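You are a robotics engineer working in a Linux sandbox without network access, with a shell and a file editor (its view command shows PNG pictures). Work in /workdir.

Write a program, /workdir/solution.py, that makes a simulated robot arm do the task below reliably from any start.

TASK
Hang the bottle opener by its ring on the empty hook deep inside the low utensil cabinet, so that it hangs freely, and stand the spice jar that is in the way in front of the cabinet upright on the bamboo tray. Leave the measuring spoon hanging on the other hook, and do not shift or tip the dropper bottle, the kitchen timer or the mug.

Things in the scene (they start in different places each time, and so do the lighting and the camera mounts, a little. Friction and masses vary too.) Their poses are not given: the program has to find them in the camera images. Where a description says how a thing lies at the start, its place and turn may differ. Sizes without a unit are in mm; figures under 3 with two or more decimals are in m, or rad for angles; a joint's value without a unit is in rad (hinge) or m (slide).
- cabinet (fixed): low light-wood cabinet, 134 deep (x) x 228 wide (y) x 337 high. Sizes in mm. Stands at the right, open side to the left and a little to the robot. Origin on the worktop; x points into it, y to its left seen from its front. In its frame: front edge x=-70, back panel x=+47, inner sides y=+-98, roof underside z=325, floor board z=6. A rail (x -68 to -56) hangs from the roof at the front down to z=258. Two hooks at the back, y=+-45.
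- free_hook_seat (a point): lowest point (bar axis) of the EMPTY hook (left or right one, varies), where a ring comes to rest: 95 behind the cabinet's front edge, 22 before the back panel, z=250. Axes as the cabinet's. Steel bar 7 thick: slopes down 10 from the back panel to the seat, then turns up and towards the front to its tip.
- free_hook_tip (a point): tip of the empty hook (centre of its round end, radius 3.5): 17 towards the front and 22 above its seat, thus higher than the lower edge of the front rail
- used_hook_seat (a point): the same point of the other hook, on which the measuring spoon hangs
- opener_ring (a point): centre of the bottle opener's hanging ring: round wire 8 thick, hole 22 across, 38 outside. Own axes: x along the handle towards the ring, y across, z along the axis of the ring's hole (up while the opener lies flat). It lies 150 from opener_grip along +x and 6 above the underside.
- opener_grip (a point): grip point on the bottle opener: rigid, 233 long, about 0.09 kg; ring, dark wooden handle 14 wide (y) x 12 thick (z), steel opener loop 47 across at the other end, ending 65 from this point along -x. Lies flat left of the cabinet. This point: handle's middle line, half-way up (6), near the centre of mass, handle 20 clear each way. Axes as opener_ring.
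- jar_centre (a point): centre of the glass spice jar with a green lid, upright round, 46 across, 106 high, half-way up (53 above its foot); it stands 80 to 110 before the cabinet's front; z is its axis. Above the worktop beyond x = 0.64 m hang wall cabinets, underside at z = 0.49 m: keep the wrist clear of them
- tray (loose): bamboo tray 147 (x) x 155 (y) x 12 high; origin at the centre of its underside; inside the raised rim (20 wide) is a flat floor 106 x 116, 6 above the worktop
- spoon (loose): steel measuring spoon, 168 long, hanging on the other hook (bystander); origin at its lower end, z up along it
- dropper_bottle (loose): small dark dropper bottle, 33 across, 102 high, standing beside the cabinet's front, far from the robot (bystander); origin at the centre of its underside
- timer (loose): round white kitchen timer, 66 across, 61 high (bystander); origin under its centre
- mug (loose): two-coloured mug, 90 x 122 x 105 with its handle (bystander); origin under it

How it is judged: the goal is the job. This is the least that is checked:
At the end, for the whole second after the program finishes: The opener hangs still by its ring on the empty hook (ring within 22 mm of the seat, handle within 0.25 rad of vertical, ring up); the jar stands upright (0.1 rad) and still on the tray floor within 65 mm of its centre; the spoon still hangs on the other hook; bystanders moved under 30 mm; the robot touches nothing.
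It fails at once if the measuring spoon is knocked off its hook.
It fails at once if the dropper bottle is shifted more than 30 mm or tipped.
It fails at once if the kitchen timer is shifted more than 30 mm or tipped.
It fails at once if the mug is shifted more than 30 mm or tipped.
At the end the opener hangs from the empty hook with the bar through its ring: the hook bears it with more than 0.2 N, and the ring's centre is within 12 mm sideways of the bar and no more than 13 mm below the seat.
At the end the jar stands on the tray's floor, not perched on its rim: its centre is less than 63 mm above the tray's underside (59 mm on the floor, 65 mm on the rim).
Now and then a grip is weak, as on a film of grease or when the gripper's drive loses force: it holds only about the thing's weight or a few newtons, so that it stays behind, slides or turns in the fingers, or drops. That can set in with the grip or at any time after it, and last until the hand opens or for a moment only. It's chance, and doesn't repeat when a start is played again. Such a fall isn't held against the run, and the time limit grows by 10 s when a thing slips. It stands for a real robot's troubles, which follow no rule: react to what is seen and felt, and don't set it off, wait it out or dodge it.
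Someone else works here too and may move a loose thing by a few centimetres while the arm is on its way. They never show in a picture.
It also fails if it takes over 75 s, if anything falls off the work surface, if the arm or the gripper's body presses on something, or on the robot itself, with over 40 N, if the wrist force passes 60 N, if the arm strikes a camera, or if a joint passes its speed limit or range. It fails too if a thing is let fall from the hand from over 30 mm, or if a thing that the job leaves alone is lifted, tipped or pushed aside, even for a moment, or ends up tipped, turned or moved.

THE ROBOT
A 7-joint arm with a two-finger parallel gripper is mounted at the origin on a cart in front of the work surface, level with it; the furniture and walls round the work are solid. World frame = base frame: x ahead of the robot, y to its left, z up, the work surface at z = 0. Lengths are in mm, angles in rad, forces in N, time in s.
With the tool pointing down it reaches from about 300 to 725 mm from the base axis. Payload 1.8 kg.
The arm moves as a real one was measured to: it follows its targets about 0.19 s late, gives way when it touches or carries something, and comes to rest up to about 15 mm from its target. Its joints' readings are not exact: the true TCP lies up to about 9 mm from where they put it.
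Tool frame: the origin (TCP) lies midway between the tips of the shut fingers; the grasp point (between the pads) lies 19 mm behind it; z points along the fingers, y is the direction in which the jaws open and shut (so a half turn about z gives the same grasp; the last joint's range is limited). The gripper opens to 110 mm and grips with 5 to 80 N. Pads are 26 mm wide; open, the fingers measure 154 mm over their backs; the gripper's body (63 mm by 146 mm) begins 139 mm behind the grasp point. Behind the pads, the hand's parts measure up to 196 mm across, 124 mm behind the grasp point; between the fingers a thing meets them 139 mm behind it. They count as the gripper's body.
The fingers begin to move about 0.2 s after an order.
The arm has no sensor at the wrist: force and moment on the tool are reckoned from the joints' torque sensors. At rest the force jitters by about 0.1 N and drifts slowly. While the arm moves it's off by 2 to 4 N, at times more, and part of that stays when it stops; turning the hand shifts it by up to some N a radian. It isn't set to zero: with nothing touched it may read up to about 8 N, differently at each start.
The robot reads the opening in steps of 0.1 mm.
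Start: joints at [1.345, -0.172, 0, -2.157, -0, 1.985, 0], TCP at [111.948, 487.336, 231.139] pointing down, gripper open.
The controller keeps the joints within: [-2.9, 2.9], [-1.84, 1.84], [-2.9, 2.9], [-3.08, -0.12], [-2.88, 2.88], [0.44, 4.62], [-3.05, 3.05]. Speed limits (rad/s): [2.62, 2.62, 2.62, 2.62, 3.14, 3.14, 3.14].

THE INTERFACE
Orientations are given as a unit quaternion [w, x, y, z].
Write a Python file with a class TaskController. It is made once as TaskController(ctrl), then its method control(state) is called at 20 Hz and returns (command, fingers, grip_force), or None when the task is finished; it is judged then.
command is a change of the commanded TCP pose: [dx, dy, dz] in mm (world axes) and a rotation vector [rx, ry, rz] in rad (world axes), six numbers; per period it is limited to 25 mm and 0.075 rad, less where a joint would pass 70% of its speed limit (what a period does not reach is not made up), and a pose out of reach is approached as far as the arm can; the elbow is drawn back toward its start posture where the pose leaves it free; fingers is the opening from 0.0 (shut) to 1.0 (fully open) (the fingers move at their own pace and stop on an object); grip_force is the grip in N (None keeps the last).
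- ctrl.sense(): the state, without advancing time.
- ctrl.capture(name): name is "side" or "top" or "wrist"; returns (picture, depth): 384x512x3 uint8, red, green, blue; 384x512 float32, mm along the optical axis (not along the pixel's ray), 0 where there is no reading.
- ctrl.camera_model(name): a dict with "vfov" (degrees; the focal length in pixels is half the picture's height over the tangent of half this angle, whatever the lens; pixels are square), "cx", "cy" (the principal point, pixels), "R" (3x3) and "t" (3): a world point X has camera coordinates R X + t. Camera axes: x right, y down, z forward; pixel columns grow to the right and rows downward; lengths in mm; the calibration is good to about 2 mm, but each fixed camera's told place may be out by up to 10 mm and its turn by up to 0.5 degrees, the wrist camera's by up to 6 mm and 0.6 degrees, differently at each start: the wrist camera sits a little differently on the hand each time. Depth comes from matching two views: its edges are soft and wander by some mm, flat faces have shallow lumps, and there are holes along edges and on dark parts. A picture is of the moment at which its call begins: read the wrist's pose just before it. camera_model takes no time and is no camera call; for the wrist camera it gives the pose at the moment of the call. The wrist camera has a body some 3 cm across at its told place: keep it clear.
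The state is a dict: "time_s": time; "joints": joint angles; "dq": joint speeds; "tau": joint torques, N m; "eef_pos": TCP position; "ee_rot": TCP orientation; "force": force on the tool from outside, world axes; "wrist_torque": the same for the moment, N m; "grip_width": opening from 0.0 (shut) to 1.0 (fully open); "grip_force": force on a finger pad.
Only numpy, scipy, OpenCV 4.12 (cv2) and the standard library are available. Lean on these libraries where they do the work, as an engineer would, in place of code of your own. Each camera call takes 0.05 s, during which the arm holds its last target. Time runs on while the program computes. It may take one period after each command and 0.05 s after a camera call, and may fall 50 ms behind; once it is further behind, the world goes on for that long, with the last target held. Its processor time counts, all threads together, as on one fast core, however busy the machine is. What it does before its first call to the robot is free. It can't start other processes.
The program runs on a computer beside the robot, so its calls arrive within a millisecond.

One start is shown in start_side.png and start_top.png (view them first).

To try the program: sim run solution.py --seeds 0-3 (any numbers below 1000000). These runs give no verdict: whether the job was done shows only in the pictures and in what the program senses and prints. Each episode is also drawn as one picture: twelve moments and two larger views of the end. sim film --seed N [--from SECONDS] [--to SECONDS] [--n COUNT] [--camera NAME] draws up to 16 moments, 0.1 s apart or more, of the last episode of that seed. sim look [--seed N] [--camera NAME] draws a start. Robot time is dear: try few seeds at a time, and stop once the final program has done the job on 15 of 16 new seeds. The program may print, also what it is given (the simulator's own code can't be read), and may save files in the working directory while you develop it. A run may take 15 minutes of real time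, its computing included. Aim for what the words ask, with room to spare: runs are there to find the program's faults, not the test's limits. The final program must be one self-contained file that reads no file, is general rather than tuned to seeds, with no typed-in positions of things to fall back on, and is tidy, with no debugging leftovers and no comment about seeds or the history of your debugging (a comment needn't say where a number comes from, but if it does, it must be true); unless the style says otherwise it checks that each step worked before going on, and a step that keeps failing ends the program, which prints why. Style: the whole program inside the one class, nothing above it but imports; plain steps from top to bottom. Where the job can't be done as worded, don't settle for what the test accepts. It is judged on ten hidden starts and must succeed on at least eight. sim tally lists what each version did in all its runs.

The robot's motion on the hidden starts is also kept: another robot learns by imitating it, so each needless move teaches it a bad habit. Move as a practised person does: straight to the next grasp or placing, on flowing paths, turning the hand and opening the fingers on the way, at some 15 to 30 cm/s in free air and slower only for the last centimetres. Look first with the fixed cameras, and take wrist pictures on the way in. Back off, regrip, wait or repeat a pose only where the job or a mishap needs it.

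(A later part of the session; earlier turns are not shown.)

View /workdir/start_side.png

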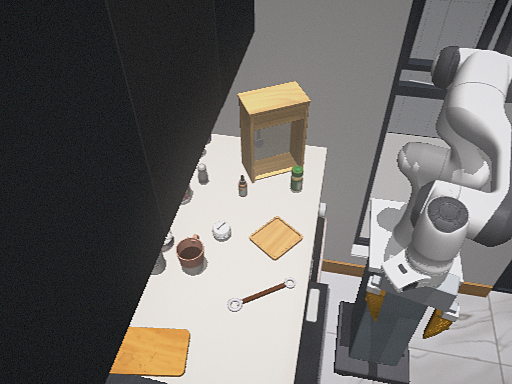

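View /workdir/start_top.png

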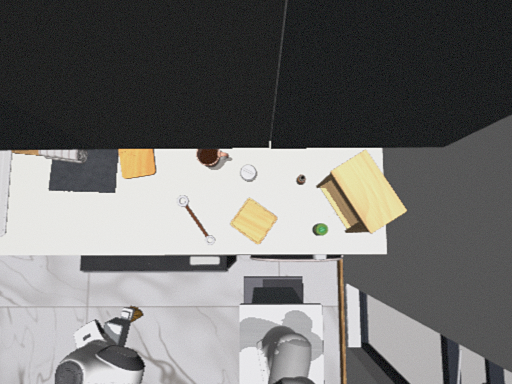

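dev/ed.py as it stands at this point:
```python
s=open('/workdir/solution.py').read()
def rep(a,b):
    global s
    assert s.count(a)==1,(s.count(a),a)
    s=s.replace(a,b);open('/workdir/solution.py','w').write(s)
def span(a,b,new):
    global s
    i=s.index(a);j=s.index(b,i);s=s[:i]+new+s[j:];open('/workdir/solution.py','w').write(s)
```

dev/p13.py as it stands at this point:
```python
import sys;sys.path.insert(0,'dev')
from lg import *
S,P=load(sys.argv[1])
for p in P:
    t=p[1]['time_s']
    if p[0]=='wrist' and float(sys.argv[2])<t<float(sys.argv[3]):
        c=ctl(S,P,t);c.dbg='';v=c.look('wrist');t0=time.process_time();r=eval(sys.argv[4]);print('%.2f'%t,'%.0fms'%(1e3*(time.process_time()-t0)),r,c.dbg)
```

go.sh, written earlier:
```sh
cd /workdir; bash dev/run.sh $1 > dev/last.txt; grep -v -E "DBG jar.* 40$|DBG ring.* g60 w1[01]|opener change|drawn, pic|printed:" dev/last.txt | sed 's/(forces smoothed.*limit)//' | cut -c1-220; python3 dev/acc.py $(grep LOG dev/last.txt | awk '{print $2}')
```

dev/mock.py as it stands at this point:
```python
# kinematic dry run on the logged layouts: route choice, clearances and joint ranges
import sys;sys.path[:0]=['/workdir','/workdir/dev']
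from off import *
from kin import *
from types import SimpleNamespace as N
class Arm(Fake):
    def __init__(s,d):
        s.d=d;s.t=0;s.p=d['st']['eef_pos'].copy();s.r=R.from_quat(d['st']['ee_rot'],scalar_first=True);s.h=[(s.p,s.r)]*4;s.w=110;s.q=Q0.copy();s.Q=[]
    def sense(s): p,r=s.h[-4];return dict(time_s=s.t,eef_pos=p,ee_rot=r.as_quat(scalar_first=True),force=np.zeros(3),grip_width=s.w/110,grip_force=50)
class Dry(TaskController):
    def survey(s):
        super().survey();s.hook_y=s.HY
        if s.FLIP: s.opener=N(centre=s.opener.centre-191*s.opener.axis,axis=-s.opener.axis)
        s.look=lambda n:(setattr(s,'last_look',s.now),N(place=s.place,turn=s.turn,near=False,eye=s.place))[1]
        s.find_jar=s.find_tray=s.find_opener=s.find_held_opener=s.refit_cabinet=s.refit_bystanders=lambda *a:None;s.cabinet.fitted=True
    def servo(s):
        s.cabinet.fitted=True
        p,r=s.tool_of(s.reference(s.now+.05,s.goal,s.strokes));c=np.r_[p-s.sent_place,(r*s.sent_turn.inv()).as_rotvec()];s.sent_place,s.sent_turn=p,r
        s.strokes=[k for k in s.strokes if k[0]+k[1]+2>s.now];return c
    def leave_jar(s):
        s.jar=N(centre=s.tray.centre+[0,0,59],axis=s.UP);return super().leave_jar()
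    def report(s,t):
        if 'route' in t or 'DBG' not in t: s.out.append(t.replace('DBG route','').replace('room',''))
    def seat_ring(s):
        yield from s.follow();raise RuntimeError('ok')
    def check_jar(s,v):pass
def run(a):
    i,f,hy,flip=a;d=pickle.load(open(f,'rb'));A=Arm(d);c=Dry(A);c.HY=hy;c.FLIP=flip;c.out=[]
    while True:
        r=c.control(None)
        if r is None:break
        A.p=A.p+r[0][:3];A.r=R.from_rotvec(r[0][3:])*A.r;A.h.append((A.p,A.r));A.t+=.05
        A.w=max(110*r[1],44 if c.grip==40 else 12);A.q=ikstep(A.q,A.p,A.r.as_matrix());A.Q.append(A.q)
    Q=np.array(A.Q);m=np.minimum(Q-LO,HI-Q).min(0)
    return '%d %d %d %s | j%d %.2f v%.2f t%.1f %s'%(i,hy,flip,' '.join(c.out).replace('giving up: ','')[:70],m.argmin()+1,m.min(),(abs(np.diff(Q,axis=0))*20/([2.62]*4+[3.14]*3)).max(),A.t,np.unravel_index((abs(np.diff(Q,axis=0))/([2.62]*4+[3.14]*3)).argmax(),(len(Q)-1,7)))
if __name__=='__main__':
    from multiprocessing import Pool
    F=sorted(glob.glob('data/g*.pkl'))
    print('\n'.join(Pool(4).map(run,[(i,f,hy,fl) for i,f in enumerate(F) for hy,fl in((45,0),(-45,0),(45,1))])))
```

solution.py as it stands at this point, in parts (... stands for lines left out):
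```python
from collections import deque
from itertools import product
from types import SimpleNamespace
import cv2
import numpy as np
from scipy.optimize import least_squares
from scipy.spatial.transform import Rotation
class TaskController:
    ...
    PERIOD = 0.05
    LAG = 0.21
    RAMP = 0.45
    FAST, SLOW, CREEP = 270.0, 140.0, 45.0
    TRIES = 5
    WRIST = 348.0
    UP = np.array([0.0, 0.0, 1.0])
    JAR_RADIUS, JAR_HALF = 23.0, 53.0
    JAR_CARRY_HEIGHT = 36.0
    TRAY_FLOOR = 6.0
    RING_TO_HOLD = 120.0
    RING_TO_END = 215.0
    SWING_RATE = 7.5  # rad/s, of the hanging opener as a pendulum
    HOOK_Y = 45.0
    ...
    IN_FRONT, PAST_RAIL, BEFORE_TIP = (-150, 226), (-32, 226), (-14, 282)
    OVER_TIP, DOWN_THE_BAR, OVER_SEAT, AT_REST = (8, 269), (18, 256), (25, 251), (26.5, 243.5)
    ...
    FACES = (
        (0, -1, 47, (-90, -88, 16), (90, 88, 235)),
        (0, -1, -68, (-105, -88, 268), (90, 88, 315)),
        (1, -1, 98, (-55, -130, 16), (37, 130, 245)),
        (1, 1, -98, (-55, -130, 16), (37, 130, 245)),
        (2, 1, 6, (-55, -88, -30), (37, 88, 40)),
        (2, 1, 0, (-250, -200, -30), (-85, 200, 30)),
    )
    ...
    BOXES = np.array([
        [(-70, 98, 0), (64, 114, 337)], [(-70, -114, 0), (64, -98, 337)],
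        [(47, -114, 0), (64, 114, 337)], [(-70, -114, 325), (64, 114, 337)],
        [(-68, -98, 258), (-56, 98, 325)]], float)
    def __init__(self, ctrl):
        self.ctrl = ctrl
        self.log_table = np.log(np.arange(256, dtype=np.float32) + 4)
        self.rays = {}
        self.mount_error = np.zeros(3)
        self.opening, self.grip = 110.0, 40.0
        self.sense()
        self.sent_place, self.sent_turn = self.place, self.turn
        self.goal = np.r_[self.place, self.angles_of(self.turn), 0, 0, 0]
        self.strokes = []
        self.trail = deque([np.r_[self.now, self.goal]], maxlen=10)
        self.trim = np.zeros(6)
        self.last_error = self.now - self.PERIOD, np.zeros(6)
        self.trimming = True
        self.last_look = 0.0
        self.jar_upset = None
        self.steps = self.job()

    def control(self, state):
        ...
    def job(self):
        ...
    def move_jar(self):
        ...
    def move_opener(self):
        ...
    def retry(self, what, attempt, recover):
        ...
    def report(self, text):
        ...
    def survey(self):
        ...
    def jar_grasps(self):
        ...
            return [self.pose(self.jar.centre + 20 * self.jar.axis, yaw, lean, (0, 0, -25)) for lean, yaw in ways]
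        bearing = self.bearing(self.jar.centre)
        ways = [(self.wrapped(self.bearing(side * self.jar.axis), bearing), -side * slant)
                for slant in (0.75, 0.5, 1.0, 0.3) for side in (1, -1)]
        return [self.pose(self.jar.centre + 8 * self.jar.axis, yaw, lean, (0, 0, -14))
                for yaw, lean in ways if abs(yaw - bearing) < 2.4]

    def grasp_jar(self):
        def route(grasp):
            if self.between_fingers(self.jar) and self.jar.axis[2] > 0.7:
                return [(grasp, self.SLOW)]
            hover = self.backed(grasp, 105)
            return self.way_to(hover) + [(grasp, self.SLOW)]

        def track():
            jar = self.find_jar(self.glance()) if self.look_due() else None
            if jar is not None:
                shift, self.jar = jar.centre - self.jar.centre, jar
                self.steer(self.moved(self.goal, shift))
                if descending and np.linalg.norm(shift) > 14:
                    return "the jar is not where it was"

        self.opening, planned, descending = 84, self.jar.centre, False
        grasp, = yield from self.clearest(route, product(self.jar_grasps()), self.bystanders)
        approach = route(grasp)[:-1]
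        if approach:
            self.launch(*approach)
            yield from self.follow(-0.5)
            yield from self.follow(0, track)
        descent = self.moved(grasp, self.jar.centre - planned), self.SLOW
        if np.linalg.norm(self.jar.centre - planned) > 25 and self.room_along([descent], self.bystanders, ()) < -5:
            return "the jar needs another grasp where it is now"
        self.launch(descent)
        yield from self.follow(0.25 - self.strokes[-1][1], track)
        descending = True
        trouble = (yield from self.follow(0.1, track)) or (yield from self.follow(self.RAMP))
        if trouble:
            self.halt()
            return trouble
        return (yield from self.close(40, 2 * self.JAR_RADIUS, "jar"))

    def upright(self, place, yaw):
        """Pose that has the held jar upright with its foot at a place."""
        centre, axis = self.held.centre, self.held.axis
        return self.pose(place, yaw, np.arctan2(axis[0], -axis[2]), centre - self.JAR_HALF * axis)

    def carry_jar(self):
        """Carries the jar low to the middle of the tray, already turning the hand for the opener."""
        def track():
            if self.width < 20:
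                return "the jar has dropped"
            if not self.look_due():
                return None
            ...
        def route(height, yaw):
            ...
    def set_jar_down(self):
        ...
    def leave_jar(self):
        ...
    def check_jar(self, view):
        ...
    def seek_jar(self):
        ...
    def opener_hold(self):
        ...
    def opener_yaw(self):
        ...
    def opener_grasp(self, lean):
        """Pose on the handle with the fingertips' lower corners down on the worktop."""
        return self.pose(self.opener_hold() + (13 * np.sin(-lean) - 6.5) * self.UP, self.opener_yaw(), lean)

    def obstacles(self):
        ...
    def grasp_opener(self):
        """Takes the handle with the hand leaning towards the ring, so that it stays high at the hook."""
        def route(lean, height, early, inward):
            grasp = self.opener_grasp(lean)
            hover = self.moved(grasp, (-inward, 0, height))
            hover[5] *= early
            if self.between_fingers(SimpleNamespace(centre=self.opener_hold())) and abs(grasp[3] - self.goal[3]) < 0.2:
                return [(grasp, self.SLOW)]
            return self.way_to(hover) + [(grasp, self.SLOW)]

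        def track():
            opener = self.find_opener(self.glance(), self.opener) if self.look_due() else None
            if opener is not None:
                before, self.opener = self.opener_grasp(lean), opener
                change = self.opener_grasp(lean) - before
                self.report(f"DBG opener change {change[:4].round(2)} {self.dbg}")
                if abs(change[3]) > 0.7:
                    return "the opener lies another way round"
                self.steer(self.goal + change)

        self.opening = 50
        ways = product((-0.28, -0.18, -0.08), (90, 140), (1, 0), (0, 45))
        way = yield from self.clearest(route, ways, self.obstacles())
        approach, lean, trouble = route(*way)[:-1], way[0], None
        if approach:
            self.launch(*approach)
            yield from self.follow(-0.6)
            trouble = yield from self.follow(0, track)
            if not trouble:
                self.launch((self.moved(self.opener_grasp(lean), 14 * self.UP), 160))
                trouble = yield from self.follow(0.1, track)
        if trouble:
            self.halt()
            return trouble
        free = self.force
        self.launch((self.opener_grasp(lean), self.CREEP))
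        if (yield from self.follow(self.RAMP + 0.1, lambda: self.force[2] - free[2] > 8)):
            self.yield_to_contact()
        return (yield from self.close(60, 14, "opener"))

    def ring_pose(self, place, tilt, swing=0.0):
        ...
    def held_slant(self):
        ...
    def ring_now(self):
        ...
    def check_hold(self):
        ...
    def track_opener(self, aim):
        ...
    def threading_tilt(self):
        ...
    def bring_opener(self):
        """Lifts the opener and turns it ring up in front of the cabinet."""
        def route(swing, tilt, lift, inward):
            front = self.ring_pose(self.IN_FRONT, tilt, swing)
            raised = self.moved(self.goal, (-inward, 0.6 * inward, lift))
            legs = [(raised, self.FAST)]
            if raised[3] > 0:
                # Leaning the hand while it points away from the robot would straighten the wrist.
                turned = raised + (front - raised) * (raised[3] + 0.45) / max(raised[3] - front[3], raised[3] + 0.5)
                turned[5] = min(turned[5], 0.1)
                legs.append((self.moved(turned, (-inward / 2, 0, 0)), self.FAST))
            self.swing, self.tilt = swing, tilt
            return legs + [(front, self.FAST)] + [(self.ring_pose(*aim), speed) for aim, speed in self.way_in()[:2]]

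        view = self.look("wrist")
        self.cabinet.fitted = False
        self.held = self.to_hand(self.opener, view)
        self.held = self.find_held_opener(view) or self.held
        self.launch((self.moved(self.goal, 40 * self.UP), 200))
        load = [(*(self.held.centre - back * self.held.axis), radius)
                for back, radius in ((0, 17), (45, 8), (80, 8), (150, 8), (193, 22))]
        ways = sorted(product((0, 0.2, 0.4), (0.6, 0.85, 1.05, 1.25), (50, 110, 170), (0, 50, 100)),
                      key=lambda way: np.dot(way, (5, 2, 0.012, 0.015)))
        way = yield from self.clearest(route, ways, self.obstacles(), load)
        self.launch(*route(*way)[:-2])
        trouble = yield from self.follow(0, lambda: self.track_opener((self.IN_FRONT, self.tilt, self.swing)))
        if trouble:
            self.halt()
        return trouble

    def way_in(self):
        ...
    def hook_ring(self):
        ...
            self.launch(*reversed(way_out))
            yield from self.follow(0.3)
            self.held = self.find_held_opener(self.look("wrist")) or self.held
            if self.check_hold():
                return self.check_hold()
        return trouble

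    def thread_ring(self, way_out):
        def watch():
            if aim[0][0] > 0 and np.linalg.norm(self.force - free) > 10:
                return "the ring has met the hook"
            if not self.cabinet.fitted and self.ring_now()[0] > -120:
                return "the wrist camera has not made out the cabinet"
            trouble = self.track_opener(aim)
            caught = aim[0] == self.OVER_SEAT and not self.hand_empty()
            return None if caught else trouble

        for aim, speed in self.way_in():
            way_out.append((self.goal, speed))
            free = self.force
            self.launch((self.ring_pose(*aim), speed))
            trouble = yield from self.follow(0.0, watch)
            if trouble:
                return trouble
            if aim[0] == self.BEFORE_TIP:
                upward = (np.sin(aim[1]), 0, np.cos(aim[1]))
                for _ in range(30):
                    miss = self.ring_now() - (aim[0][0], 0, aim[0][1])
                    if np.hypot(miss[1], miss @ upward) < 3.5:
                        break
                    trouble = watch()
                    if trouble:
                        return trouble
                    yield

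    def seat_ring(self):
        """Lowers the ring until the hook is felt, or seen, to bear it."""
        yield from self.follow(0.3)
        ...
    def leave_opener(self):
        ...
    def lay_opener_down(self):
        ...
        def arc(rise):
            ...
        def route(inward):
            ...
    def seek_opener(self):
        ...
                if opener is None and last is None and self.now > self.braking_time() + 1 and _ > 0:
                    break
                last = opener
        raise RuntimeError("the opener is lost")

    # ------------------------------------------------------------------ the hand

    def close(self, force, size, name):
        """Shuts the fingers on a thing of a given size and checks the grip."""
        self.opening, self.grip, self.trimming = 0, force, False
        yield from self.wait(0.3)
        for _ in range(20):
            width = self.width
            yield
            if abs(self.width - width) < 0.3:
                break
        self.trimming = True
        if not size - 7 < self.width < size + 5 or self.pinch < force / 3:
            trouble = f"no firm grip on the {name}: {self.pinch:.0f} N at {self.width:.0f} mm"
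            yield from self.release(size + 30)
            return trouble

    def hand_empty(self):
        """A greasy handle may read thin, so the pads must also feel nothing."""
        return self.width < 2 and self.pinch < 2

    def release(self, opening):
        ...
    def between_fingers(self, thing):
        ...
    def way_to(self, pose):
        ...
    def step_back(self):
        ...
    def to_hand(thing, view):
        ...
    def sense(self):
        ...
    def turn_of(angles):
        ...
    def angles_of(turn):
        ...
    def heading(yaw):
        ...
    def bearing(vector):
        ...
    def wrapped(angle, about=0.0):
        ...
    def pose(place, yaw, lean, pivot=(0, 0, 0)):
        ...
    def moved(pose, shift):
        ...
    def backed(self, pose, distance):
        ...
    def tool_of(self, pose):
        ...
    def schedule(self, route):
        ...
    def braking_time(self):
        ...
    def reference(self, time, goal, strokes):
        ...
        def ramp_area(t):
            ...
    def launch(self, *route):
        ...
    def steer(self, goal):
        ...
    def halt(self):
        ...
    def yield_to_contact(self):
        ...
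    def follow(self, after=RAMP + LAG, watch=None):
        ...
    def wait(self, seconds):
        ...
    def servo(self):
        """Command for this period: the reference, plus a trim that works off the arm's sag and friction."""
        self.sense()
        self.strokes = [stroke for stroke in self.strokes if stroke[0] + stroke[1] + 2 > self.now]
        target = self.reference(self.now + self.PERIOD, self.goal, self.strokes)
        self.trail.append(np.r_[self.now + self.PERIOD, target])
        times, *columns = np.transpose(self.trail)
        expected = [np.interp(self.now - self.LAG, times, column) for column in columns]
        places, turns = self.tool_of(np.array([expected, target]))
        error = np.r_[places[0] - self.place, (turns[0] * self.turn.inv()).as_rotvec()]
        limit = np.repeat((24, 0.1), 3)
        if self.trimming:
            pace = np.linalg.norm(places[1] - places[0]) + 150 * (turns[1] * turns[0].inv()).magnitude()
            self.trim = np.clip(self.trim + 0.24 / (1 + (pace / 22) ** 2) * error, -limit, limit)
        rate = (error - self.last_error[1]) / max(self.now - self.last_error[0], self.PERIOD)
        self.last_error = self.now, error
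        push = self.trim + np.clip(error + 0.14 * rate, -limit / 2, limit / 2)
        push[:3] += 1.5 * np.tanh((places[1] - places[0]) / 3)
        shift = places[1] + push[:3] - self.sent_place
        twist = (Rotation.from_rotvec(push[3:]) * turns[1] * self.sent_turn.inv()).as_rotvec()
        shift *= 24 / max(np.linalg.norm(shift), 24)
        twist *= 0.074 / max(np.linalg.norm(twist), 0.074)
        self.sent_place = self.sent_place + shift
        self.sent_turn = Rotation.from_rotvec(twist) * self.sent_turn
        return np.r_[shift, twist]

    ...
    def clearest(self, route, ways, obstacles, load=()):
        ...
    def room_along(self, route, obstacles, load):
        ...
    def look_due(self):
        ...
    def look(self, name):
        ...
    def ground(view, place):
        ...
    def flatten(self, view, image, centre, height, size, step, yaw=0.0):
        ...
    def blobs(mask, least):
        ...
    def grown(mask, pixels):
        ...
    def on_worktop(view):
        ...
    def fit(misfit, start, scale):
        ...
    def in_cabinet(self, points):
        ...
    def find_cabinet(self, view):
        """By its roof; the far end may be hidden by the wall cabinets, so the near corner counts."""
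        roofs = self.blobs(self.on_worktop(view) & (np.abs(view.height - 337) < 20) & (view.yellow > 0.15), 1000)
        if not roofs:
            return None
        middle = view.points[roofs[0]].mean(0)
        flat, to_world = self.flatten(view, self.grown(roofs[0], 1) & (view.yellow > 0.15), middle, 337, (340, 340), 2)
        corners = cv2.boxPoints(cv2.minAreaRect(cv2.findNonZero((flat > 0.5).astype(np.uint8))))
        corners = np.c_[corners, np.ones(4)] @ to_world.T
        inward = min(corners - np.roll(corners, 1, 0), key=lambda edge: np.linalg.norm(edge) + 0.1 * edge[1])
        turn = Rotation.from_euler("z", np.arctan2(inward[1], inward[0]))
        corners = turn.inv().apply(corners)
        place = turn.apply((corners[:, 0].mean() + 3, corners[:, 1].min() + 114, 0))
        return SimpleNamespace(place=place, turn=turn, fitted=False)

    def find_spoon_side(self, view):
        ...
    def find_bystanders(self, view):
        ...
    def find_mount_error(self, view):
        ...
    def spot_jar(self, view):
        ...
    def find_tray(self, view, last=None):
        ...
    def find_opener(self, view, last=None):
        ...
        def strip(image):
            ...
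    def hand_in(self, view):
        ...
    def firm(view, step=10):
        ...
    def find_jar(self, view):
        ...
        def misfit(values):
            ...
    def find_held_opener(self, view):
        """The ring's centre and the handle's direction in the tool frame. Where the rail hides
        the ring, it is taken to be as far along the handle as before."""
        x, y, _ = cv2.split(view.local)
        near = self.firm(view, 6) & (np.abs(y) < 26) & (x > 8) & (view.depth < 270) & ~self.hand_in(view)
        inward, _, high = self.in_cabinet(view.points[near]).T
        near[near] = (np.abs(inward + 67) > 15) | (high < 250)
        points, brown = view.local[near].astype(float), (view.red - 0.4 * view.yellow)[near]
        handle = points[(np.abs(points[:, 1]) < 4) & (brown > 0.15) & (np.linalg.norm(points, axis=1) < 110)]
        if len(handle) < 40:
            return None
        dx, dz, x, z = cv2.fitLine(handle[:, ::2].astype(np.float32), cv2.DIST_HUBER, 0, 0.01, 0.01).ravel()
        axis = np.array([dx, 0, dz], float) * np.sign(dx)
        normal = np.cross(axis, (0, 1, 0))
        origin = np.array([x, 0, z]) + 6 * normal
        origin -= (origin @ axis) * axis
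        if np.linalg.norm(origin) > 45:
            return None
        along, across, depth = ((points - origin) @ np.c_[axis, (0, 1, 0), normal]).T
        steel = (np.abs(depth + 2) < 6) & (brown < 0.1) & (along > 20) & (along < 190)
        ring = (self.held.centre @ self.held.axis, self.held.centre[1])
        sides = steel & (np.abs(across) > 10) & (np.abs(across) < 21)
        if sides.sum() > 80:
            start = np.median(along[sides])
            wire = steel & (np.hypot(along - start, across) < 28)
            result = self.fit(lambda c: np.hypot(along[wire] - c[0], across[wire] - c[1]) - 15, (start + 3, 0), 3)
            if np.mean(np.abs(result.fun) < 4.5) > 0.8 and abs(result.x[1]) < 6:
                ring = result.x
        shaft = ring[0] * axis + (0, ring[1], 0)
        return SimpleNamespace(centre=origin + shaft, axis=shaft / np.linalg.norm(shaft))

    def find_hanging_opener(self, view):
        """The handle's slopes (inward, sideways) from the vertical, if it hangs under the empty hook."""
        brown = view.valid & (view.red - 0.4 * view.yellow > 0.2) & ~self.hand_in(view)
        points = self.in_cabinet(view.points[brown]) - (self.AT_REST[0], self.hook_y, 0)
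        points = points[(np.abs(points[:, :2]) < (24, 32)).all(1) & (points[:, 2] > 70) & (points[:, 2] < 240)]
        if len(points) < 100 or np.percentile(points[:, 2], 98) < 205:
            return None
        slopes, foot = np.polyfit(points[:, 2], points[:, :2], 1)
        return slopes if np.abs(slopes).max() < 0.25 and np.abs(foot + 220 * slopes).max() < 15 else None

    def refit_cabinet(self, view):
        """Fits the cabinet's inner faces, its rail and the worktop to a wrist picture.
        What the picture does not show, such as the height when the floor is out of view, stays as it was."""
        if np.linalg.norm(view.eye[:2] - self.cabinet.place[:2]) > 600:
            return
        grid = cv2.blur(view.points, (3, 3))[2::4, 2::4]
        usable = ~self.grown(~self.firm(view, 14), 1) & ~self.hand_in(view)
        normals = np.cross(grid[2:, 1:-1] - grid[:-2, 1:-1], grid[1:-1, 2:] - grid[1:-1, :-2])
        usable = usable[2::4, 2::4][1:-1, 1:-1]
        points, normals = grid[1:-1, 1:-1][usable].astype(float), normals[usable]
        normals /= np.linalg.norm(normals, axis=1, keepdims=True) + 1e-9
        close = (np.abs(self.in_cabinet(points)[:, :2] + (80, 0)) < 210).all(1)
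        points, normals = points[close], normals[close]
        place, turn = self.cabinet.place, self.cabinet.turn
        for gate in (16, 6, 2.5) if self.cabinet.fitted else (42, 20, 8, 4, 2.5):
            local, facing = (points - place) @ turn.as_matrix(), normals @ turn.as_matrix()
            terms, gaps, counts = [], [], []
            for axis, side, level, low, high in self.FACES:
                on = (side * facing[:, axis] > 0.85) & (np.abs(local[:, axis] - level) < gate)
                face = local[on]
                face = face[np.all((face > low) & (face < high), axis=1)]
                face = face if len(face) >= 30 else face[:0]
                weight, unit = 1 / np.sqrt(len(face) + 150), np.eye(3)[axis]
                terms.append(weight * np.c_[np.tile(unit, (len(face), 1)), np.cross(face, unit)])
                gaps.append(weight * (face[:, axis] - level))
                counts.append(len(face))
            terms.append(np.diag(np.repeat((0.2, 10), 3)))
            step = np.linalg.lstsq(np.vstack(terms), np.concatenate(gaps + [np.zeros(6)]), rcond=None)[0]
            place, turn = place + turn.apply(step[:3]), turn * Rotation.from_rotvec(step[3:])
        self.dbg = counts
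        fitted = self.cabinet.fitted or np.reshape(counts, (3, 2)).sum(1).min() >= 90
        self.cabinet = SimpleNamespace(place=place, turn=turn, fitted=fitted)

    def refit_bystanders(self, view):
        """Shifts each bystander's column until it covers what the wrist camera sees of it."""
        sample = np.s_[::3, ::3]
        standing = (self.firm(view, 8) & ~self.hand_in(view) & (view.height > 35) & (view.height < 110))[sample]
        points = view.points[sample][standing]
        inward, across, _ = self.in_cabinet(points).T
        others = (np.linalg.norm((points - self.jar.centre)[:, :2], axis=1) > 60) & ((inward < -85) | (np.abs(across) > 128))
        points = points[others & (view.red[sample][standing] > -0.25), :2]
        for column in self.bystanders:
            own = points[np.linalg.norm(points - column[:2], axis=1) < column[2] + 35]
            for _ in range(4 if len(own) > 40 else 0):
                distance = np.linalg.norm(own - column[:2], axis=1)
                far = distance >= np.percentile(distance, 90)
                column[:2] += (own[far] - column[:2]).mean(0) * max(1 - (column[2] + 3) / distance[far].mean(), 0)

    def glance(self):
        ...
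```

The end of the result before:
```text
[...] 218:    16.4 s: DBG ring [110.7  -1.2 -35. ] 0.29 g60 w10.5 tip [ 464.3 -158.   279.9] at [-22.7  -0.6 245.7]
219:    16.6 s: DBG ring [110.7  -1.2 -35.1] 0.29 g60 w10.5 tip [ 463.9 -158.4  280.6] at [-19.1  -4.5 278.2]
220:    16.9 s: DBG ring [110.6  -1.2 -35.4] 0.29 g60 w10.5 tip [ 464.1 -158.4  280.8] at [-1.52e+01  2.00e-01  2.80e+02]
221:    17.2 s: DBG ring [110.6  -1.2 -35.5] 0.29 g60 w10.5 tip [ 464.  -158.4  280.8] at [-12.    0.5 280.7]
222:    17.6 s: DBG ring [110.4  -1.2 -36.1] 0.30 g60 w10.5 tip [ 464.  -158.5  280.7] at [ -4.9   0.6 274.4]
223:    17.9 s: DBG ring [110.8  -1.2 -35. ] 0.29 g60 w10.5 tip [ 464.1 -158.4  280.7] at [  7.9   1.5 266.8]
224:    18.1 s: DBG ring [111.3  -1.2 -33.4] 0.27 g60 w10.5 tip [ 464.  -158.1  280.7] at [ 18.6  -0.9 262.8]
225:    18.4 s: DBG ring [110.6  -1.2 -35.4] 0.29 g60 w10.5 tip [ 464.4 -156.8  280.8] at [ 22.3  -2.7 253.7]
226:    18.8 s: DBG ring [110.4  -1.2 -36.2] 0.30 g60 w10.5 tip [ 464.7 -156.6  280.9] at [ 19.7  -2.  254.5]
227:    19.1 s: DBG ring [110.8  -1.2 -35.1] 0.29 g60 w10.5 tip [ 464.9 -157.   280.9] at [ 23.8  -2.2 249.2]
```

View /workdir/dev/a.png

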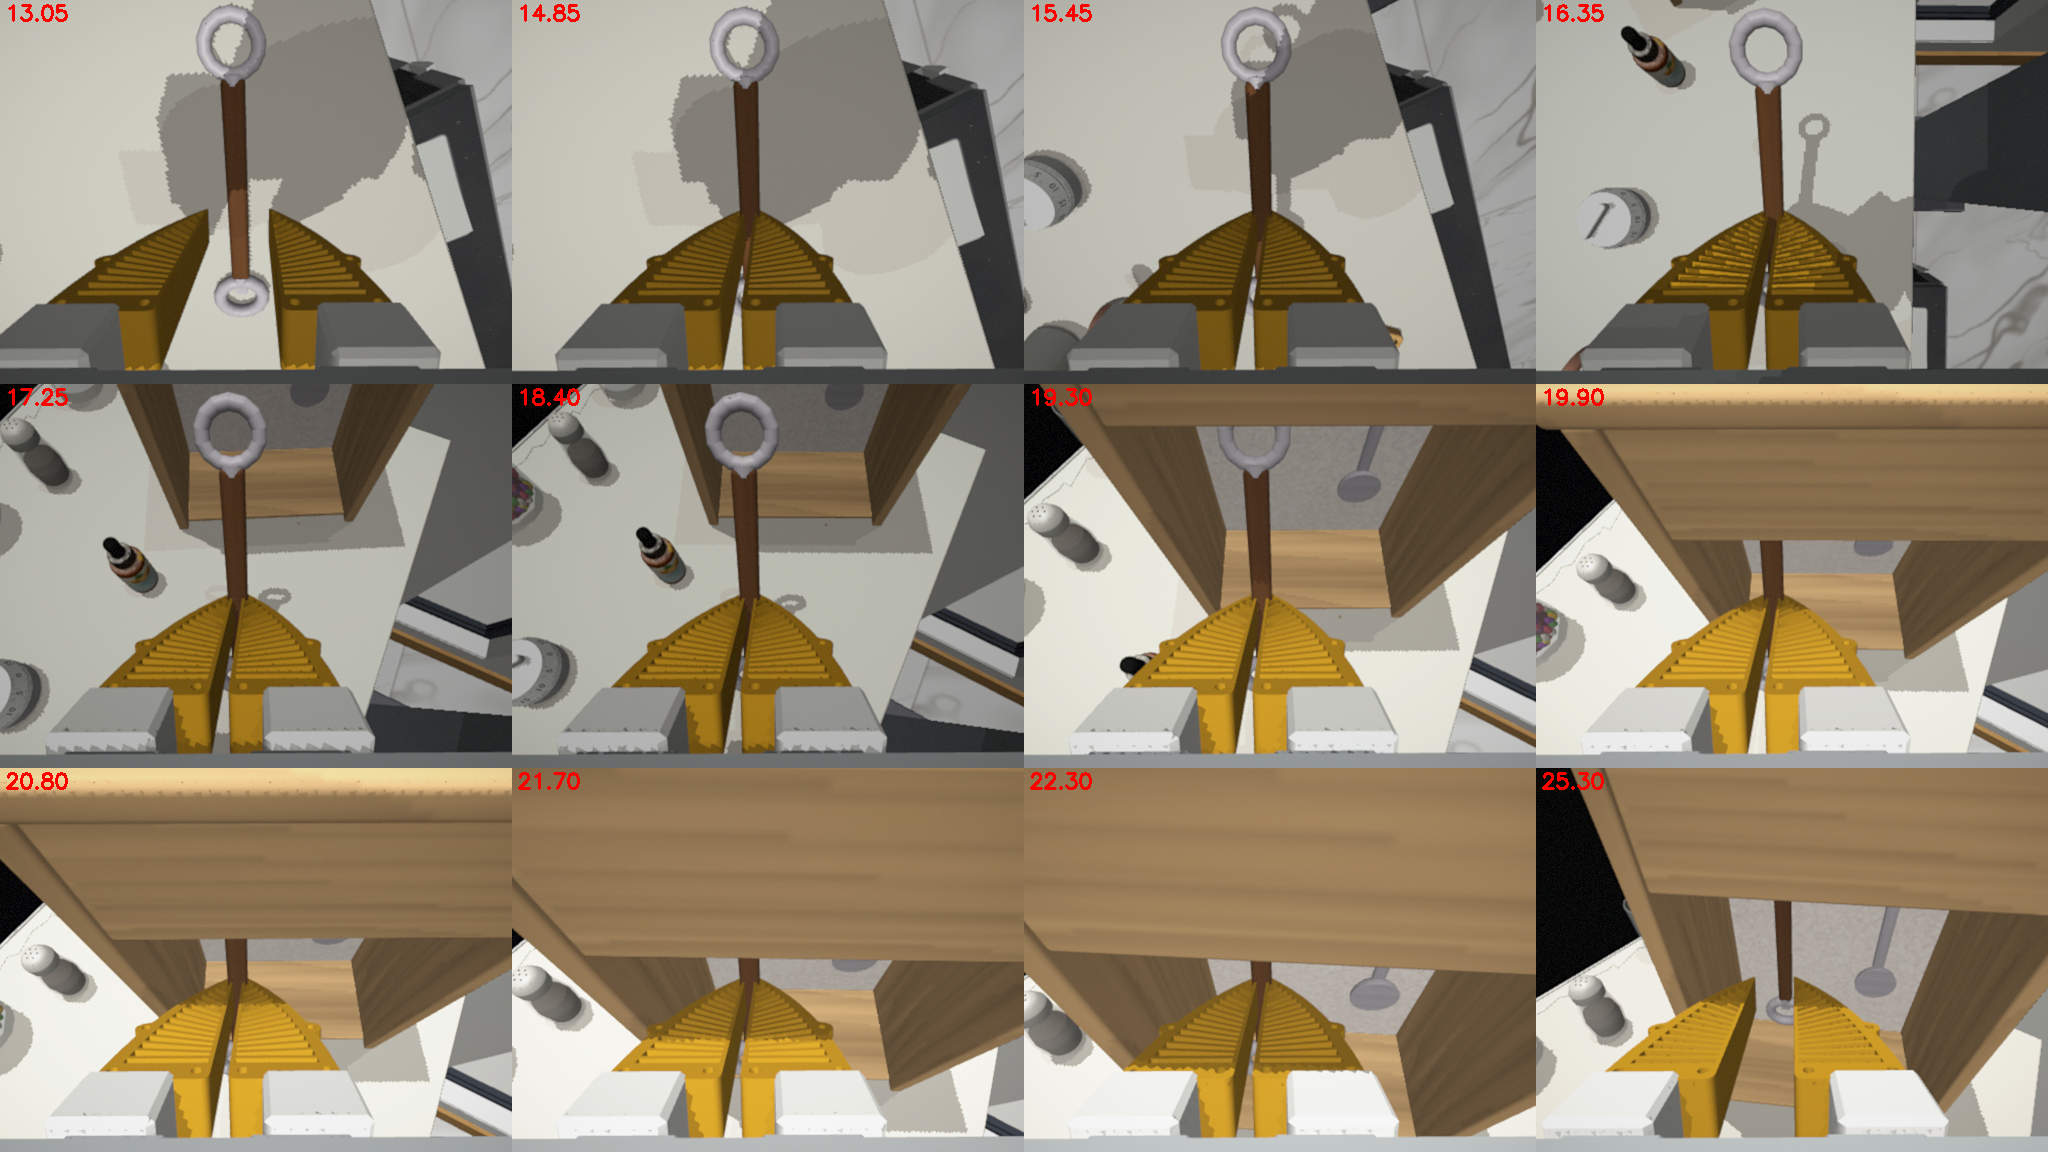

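```bash
cd /workdir && cat > dev/patch4.py <<'E'
import sys;sys.path.insert(0,'dev')
from ed import *
rep("self.trim + 0.24 / (1 + (pace / 22) ** 2) * error","self.trim + 0.16 / (1 + (pace / 25) ** 2) * error")
rep("np.clip(error + 0.14 * rate, -limit / 2, limit / 2)","np.clip(0.35 * error + 0.04 * rate, -limit / 3, limit / 3)")
rep("push[:3] += 1.5 * np.tanh","push[:3] += 2.2 * np.tanh")
# jar approach
span("    def grasp_jar(self):","    def upright(self",'''    def grasp_jar(self):
        def route(grasp):
            if self.between_fingers(self.jar) and self.jar.axis[2] > 0.7:
                return [(grasp, self.SLOW)]
            hover = self.backed(grasp, 105)
            legs = self.way_to(hover) + [(grasp, self.SLOW)]
            if (self.place - hover[:3]) @ self.heading(hover[3]) > 200 and len(legs) == 2:
                # Coming in along the camera's heading keeps the jar in view between the fingers.
                legs.insert(0, (self.moved(hover, 90 * self.heading(hover[3]) + 15 * self.UP), self.FAST))
            return legs

        def track():
            jar = self.find_jar(self.glance()) if self.look_due() else None
            if jar is not None:
                shift, self.jar = jar.centre - self.jar.centre, jar
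                self.steer(self.moved(self.goal, shift))
                self.report(f"DBG jar shift {shift.round(1)} z {self.place[2]:.0f}")
                if descending and np.linalg.norm(shift) > 14:
                    return "the jar is not where it was"

        self.opening, planned, descending = 84, self.jar, False
        grasp, = yield from self.clearest(route, product(self.jar_grasps()), self.bystanders)
        approach = route(grasp)[:-1]
        if approach:
            self.launch(*approach)
            yield from self.follow(-0.5)
            yield from self.follow(0, track)
            yield from self.follow(1.2, lambda: track() or self.jar is not planned)
        shift = self.jar.centre - planned.centre
        descent = self.moved(grasp, shift), self.SLOW
        if np.linalg.norm(shift) > 25 and self.room_along([descent], self.bystanders, ()) < -5:
            return "the jar needs another grasp where it is now"
        self.launch(descent)
        descending = True
        trouble = (yield from self.follow(0.1, track)) or (yield from self.follow(self.RAMP))
        if trouble:
            self.halt()
            return trouble
        return (yield from self.close(36, 52, "jar"))

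''')
rep('''    def close(self, force, size, name):
        """Shuts the fingers on a thing of a given size and checks the grip."""
        self.opening, self.grip, self.trimming = 0, force, False''','''    def close(self, thinnest, thickest, name):
        """Shuts the fingers on a thing and checks the grip."""
        self.opening, self.grip, self.trimming = 0, self.FIRM, False''')
rep("if not size - 7 < self.width < size + 5 or self.pinch < force / 3:","if not thinnest < self.width < thickest or self.pinch < self.FIRM / 4:")
rep("yield from self.release(size + 30)","yield from self.release(thickest + 28)")
rep('self.close(60, 14, "opener")','self.close(5, 19, "opener")')
rep("    TRIES = 5\n","    FIRM = 40.0\n    TRIES = 5\n")
rep("self.opening, self.grip = 110.0, 40.0","self.opening, self.grip = 110.0, self.FIRM")
rep("(13 * np.sin(-lean) - 6.5)","(13 * np.sin(-lean) - 8.5)")
rep("product((-0.28, -0.18, -0.08), (90, 140)","product((-0.23, -0.15, -0.07), (90, 140)")
rep('"""A greasy handle may read thin, so the pads must also feel nothing."""','"""The pads give, so a held handle may read thin: they must also feel nothing."""')
# cabinet
rep("        self.cabinet.fitted = False\n","        self.cabinet.seen = np.zeros(3, bool)\n")
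rep("return SimpleNamespace(place=place, turn=turn, fitted=False)","return SimpleNamespace(place=place, turn=turn, seen=np.zeros(3, bool))")
rep("if self.cabinet.fitted else (42","if self.cabinet.seen.all() else (42")
span("        fitted = self.cabinet.fitted or","    def refit_bystanders",'''        seen = self.cabinet.seen | (np.reshape(counts, (3, 2)).sum(1) >= 90)
        self.cabinet = SimpleNamespace(place=place, turn=turn, seen=seen)

''')
span("    def thread_ring(self","    def seat_ring",'''    def thread_ring(self, way_out):
        def watch():
            if aim[0][0] > 0 and np.linalg.norm(self.force - free) > 10:
                return "the ring has met the hook"
            trouble = self.track_opener(aim)
            caught = aim[0] == self.OVER_SEAT and not self.hand_empty()
            return None if caught else trouble

        def ready():
            """The ring rises only once the cabinet is measured, and nears the tip only when lined up."""
            miss = self.ring_now() - (aim[0][0], 0, aim[0][1])
            lined_up = np.hypot(miss[1], miss @ (np.sin(aim[1]), 0, np.cos(aim[1]))) < 3.5
            return self.cabinet.seen.all() and (lined_up or aim[0] != self.BEFORE_TIP)

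        for aim, speed in self.way_in():
            way_out.append((self.goal, speed))
            free = self.force
            self.launch((self.ring_pose(*aim), speed))
            trouble = yield from self.follow(0, watch)
            while not trouble and not ready() and self.now < self.braking_time() + 2:
                trouble = watch()
                yield
            if trouble or not self.cabinet.seen.all():
                return trouble or "the wrist camera has not made out the cabinet"

''')
rep('''        normal = np.cross(axis, (0, 1, 0))
        origin = np.array([x, 0, z])''','''        if np.ptp(handle @ axis) < 38 and axis @ self.held.axis > np.cos(0.25):
            return None
        normal = np.cross(axis, (0, 1, 0))
        origin = np.array([x, 0, z])''')
rep('''the ring, it is taken to be as far along the handle as before."""''','''the ring, it is taken to be as far along the handle as before; a short piece of handle
        counts only if it shows a large turn."""''')
span("        points = points[(np.abs(points[:, :2]) < (24, 32))","    def refit_cabinet",'''        points = points[(np.abs(points[:, :2]) < (24, 32)).all(1) & (np.abs(points[:, 2] - 135) < 105)]
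        self.dbg = len(points) and np.percentile(points[:, 2], (1, 99))
        if len(points) < 100 or np.percentile(points[:, 2], 1) < 62:
            return None
        slopes, foot = np.polyfit(points[:, 2], points[:, :2], 1)
        return slopes if np.abs(slopes).max() < 0.25 and np.abs(foot + 220 * slopes).max() < 15 else None

''')
E
python3 dev/patch4.py; sed -i 's/s.cabinet.fitted=True/s.cabinet.seen=np.ones(3,bool)/g; s/44 if c.grip==40 else 12/12 if getattr(c,"jd",0) else 44/; s/s.jar=N(centre=s.tray.centre/s.jd=1;s.jar=N(centre=s.tray.centre/' dev/mock.py
for l in 18500948 18500038 18500050 18500808; do python3 dev/p13.py $l 21.5 40 'c.find_hanging_opener(v)' | tail -5; done
```

```text
25.55 5ms [-0.003 -0.004] [ 81.989 204.127]
25.80 4ms [-0.007 -0.008] [ 82.395 203.606]
26.05 4ms [-0.001 -0.007] [ 82.592 204.962]
28.35 4ms [-0.053  0.038] [ 84.302 129.765]
28.70 4ms [-0.043  0.083] [ 84.109 123.21 ]
34.00 4ms [-0.002 -0.011] [ 77.578 224.315]
34.15 4ms [-0.009 -0.01 ] [ 78.514 224.322]
34.30 4ms [-0.004 -0.006] [ 80.078 224.566]
34.45 4ms [-0.003  0.003] [ 82.418 224.45 ]
34.60 4ms [-0.002  0.005] [ 80.828 224.227]
29.05 5ms [ 0.005 -0.004] [ 78.115 222.617]
29.20 4ms [-0.001 -0.011] [ 81.372 222.822]
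29.35 5ms [-0.003 -0.003] [ 78.7   222.468]
29.50 4ms [-0.002 -0.008] [ 77.597 222.534]
29.65 4ms [ 0.    -0.004] [ 78.549 222.683]
22.10 13ms [ 0.009 -0.003] [ 77.587 221.891]
22.25 5ms [-0.018 -0.015] [ 77.205 221.837]
22.40 4ms [-0.02  -0.012] [ 78.323 221.541]
22.55 4ms [-0.001 -0.   ] [ 78.284 221.329]
22.70 5ms [0.012 0.002] [ 77.63  221.381]
```

```bash
cd /workdir && sed -i 's/np.percentile(points\[:, 2\], 1) < 62/np.percentile(points[:, 2], 1) < 69/' solution.py && OMP_NUM_THREADS=1 python3 dev/mock.py > dev/mock.txt; grep -E " -[0-9]+ ok|v0.[789]|v1|no way|j. 0.0" dev/mock.txt; wc -l dev/mock.txt; head -6 dev/mock.txt
```

```bash
cd /workdir && rm -f logs/16* logs/17*; sed -i 's/DBG ring.\* g60 w1\[01\]/DBG ring.* g40 w1[012]/' dev/go.sh; bash dev/go.sh 5,8,9,10
```

```text
6 45 0  1  6  1  23  1  9  108  -4 ok | j7 0.56 v0.47 t19.3 (np.int64(201), np.int64(6))
6 45 1  1  6  1  38  1  18  108  -4 ok | j7 0.56 v0.32 t18.9 (np.int64(271), np.int64(6))
8 -45 0  1  27  1  53  1  12  108  -1 ok | j4 0.09 v0.40 t20.4 (np.int64(305), np.int64(6))
21 45 0  4  2  1  34  1  22  108  -7 ok | j7 0.56 v0.46 t20.3 (np.int64(300), np.int64(6))
21 45 1  4  2  1  21  1  11  108  -7 ok | j7 0.58 v0.53 t19.9 (np.int64(129), np.int64(6))
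96 dev/mock.txt
0 45 0  1  50  1  16  1  11  1  7 ok | j7 0.47 v0.51 t19.2 (np.int64(125), np.int64(6))
0 -45 0  1  50  1  16  1  11  1  7 ok | j7 0.42 v0.51 t19.2 (np.int64(125), np.int64(6))
0 45 1  1  50  1  15  1  23  4  7 ok | j7 0.46 v0.44 t21.3 (np.int64(314), np.int64(6))
1 45 0  1  48  1  77  1  20  4  7 ok | j7 0.42 v0.51 t21.0 (np.int64(312), np.int64(6))
1 -45 0  1  48  1  77  1  20  1  7 ok | j4 0.31 v0.47 t21.0 (np.int64(313), np.int64(6))
1 45 1  1  48  1  44  2  17  1  3 ok | j7 0.41 v0.52 t19.0 (np.int64(129), np.int64(6))
```

```text
seed 5: ran (24.0 s)
  peaks : {'wrist_N': 5.8, 'joint_speed': 0.5}
    LOG 19062233
    0.1 s: DBG route 1 room 7
    2.5 s: DBG jar shift [12.6 -3.8 11.8] z 174
    2.8 s: DBG jar shift [-0.1 -0.1 -1.4] z 161
    3.0 s: DBG jar shift [-2.3 -1.7 -1.3] z 154
    3.4 s: DBG jar shift [ 0.2  0.8 -0.6] z 118
    4.9 s: DBG route 1 room 14
    7.5 s: DBG placed 3.7 58.7 [-0.03  0.01  1.  ]
    7.5 s: DBG route 1 room 8
    11.8 s: DBG route 108 room -5
    20.4 s: DBG seat None [ 0.9  0.1 -1.8] [114.1   0.  -28.4] [1647, 0, 981, 970, 0, 0]
    22.7 s: DBG swing [0.001 0.004] [[-0.0, -0.001, -0.0, 0.001, -0.003], [-0.002, -0.006, -0.004, 0.005, 0.001]]
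    22.7 s: the jar stands on the tray and the opener hangs on its hook
seed 8: ran (24.15 s)
  peaks : {'wrist_N': 7.32, 'joint_speed': 0.54}; upsets: ['opener was moved 16 mm at 5.6 s']
    LOG 19062402
    0.1 s: DBG route 1 room 19
    2.5 s: DBG jar shift [10.7 -4.3 13.8] z 171
    2.9 s: DBG jar shift [-1.1  0.4 -1.7] z 161
    3.1 s: DBG jar shift [-2.1 -1.2 -2.3] z 154
    3.5 s: DBG jar shift [ 0.6  1.4 -0.8] z 119
    5.0 s: DBG route 1 room 45
    9.3 s: DBG placed 3.8 59.0 [-0.02  0.01  1.  ]
    9.3 s: DBG route 1 room 21
    12.4 s: DBG route 1 room 7
    20.6 s: DBG seat True [ 1.  -0.9 -0.6] [115.3   0.4 -29.3] [1743, 0, 1038, 1168, 0, 0]
    22.9 s: DBG swing [0.003 0.008] [[-0.001, -0.007, -0.001, 0.005, -0.003], [-0.019, -0.023, -0.02, -0.013, -0.008]]
    22.9 s: the jar stands on the tray and the opener hangs on its hook
seed 9: ran (26.2 s)
  peaks : {'wrist_N': 3.3, 'joint_speed': 0.53}; upsets: ['opener was moved 22 mm at 6.0 s']
    LOG 19063111
    0.1 s: DBG route 1 room 44
    2.6 s: DBG jar shift [-0.1 -9.2 12.3] z 170
    2.9 s: DBG jar shift [-2.1 -1.2 -1.5] z 159
    3.2 s: DBG jar shift [ 0.3 -1.5 -0.9] z 151
    3.5 s: DBG jar shift [-0.5  0.7 -0.5] z 119
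    5.0 s: DBG route 1 room 72
    9.3 s: DBG placed 3.5 58.5 [-0.02 -0.02  1.  ]
    9.3 s: DBG route 1 room 10
    12.2 s: DBG route 1 room 7
    22.6 s: DBG seat True [ 1.5 -2.5 -2.2] [119.5  -0.8 -29.3] [1786, 0, 1189, 1135, 0, 0]
    24.9 s: DBG swing [0.005 0.   ] [[0.001, 0.003, -0.005, -0.008, 0.002], [-0.001, -0.001, -0.001, -0.002, -0.001]]
    24.9 s: the jar stands on the tray and the opener hangs on its hook
seed 10: ran (23.75 s)
  peaks : {'wrist_N': 6.73, 'joint_speed': 0.54}
    LOG 19063186
    0.1 s: DBG route 1 room 53
    2.5 s: DBG jar shift [11.5 -7.6 11.7] z 171
    2.8 s: DBG jar shift [-2.7 -1.1 -1.6] z 160
    3.1 s: DBG jar shift [-0.3 -1.2 -1.4] z 152
    3.4 s: DBG jar shift [-0.3  0.5 -0.6] z 119
    5.0 s: DBG route 1 room 43
    8.8 s: DBG placed 7.5 58.8 [-0.02  0.02  1.  ]
    8.8 s: DBG route 2 room 15
    12.1 s: DBG route 1 room 7
    20.1 s: DBG seat None [ 1.   0.1 -3.5] [116.4   0.9 -30.3] [1579, 0, 401, 682, 0, 0]
    22.4 s: DBG swing [0.003 0.006] [[-0.003, -0.005, 0.0, 0.002, 0.001], [-0.013, -0.007, -0.003, -0.003, -0.009]]
    22.4 s: the jar stands on the tray and the opener hangs on its hook
4 run
19062233 14.2s(-142 -4 226) 14.8s(-67 -0 226) 14.9s(-53 -1 225) 15.7s(-19 -4 258) 16.8s(-9 -0 280) 16.9s(-3 -1 280) 17.1s(2 -0 277) 17.4s(8 -0 271) 17.6s(14 -0 262) 17.9s(20 0 258) [ 20.8  28.5   1.2 242.2]
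19062402 14.7s(-147 1 218) 15.2s(-78 -4 231) 15.3s(-57 -5 230) 15.8s(-19 6 259) 17.1s(-9 -2 281) 17.3s(-3 -9 278) 17.6s(4 -6 272) 17.7s(9 -5 269) 17.9s(14 -2 260) 18.4s(21 1 254) [ 20.9  28.2  -1.1 243.4]
19063111 17.2s(-146 -7 231) 17.8s(-76 -5 224) 17.9s(-48 -2 228) 18.6s(-18 4 270) 19.4s(-8 -3 280) 19.5s(-2 -5 279) 19.6s(2 -5 275) 19.9s(8 -3 270) 20.2s(14 -2 261) 20.6s(21 3 254) [ 23.   29.   -2.3 244. ]
19063186 14.2s(-149 -7 220) 14.8s(-77 -3 229) 14.9s(-56 -1 229) 15.6s(-19 4 269) 16.4s(-8 -2 281) 16.6s(-2 -4 281) 16.8s(2 -4 277) 16.9s(8 -1 271) 17.2s(14 0 266) 17.6s(20 -0 251) [ 20.5  30.2   2.  240.6]
```

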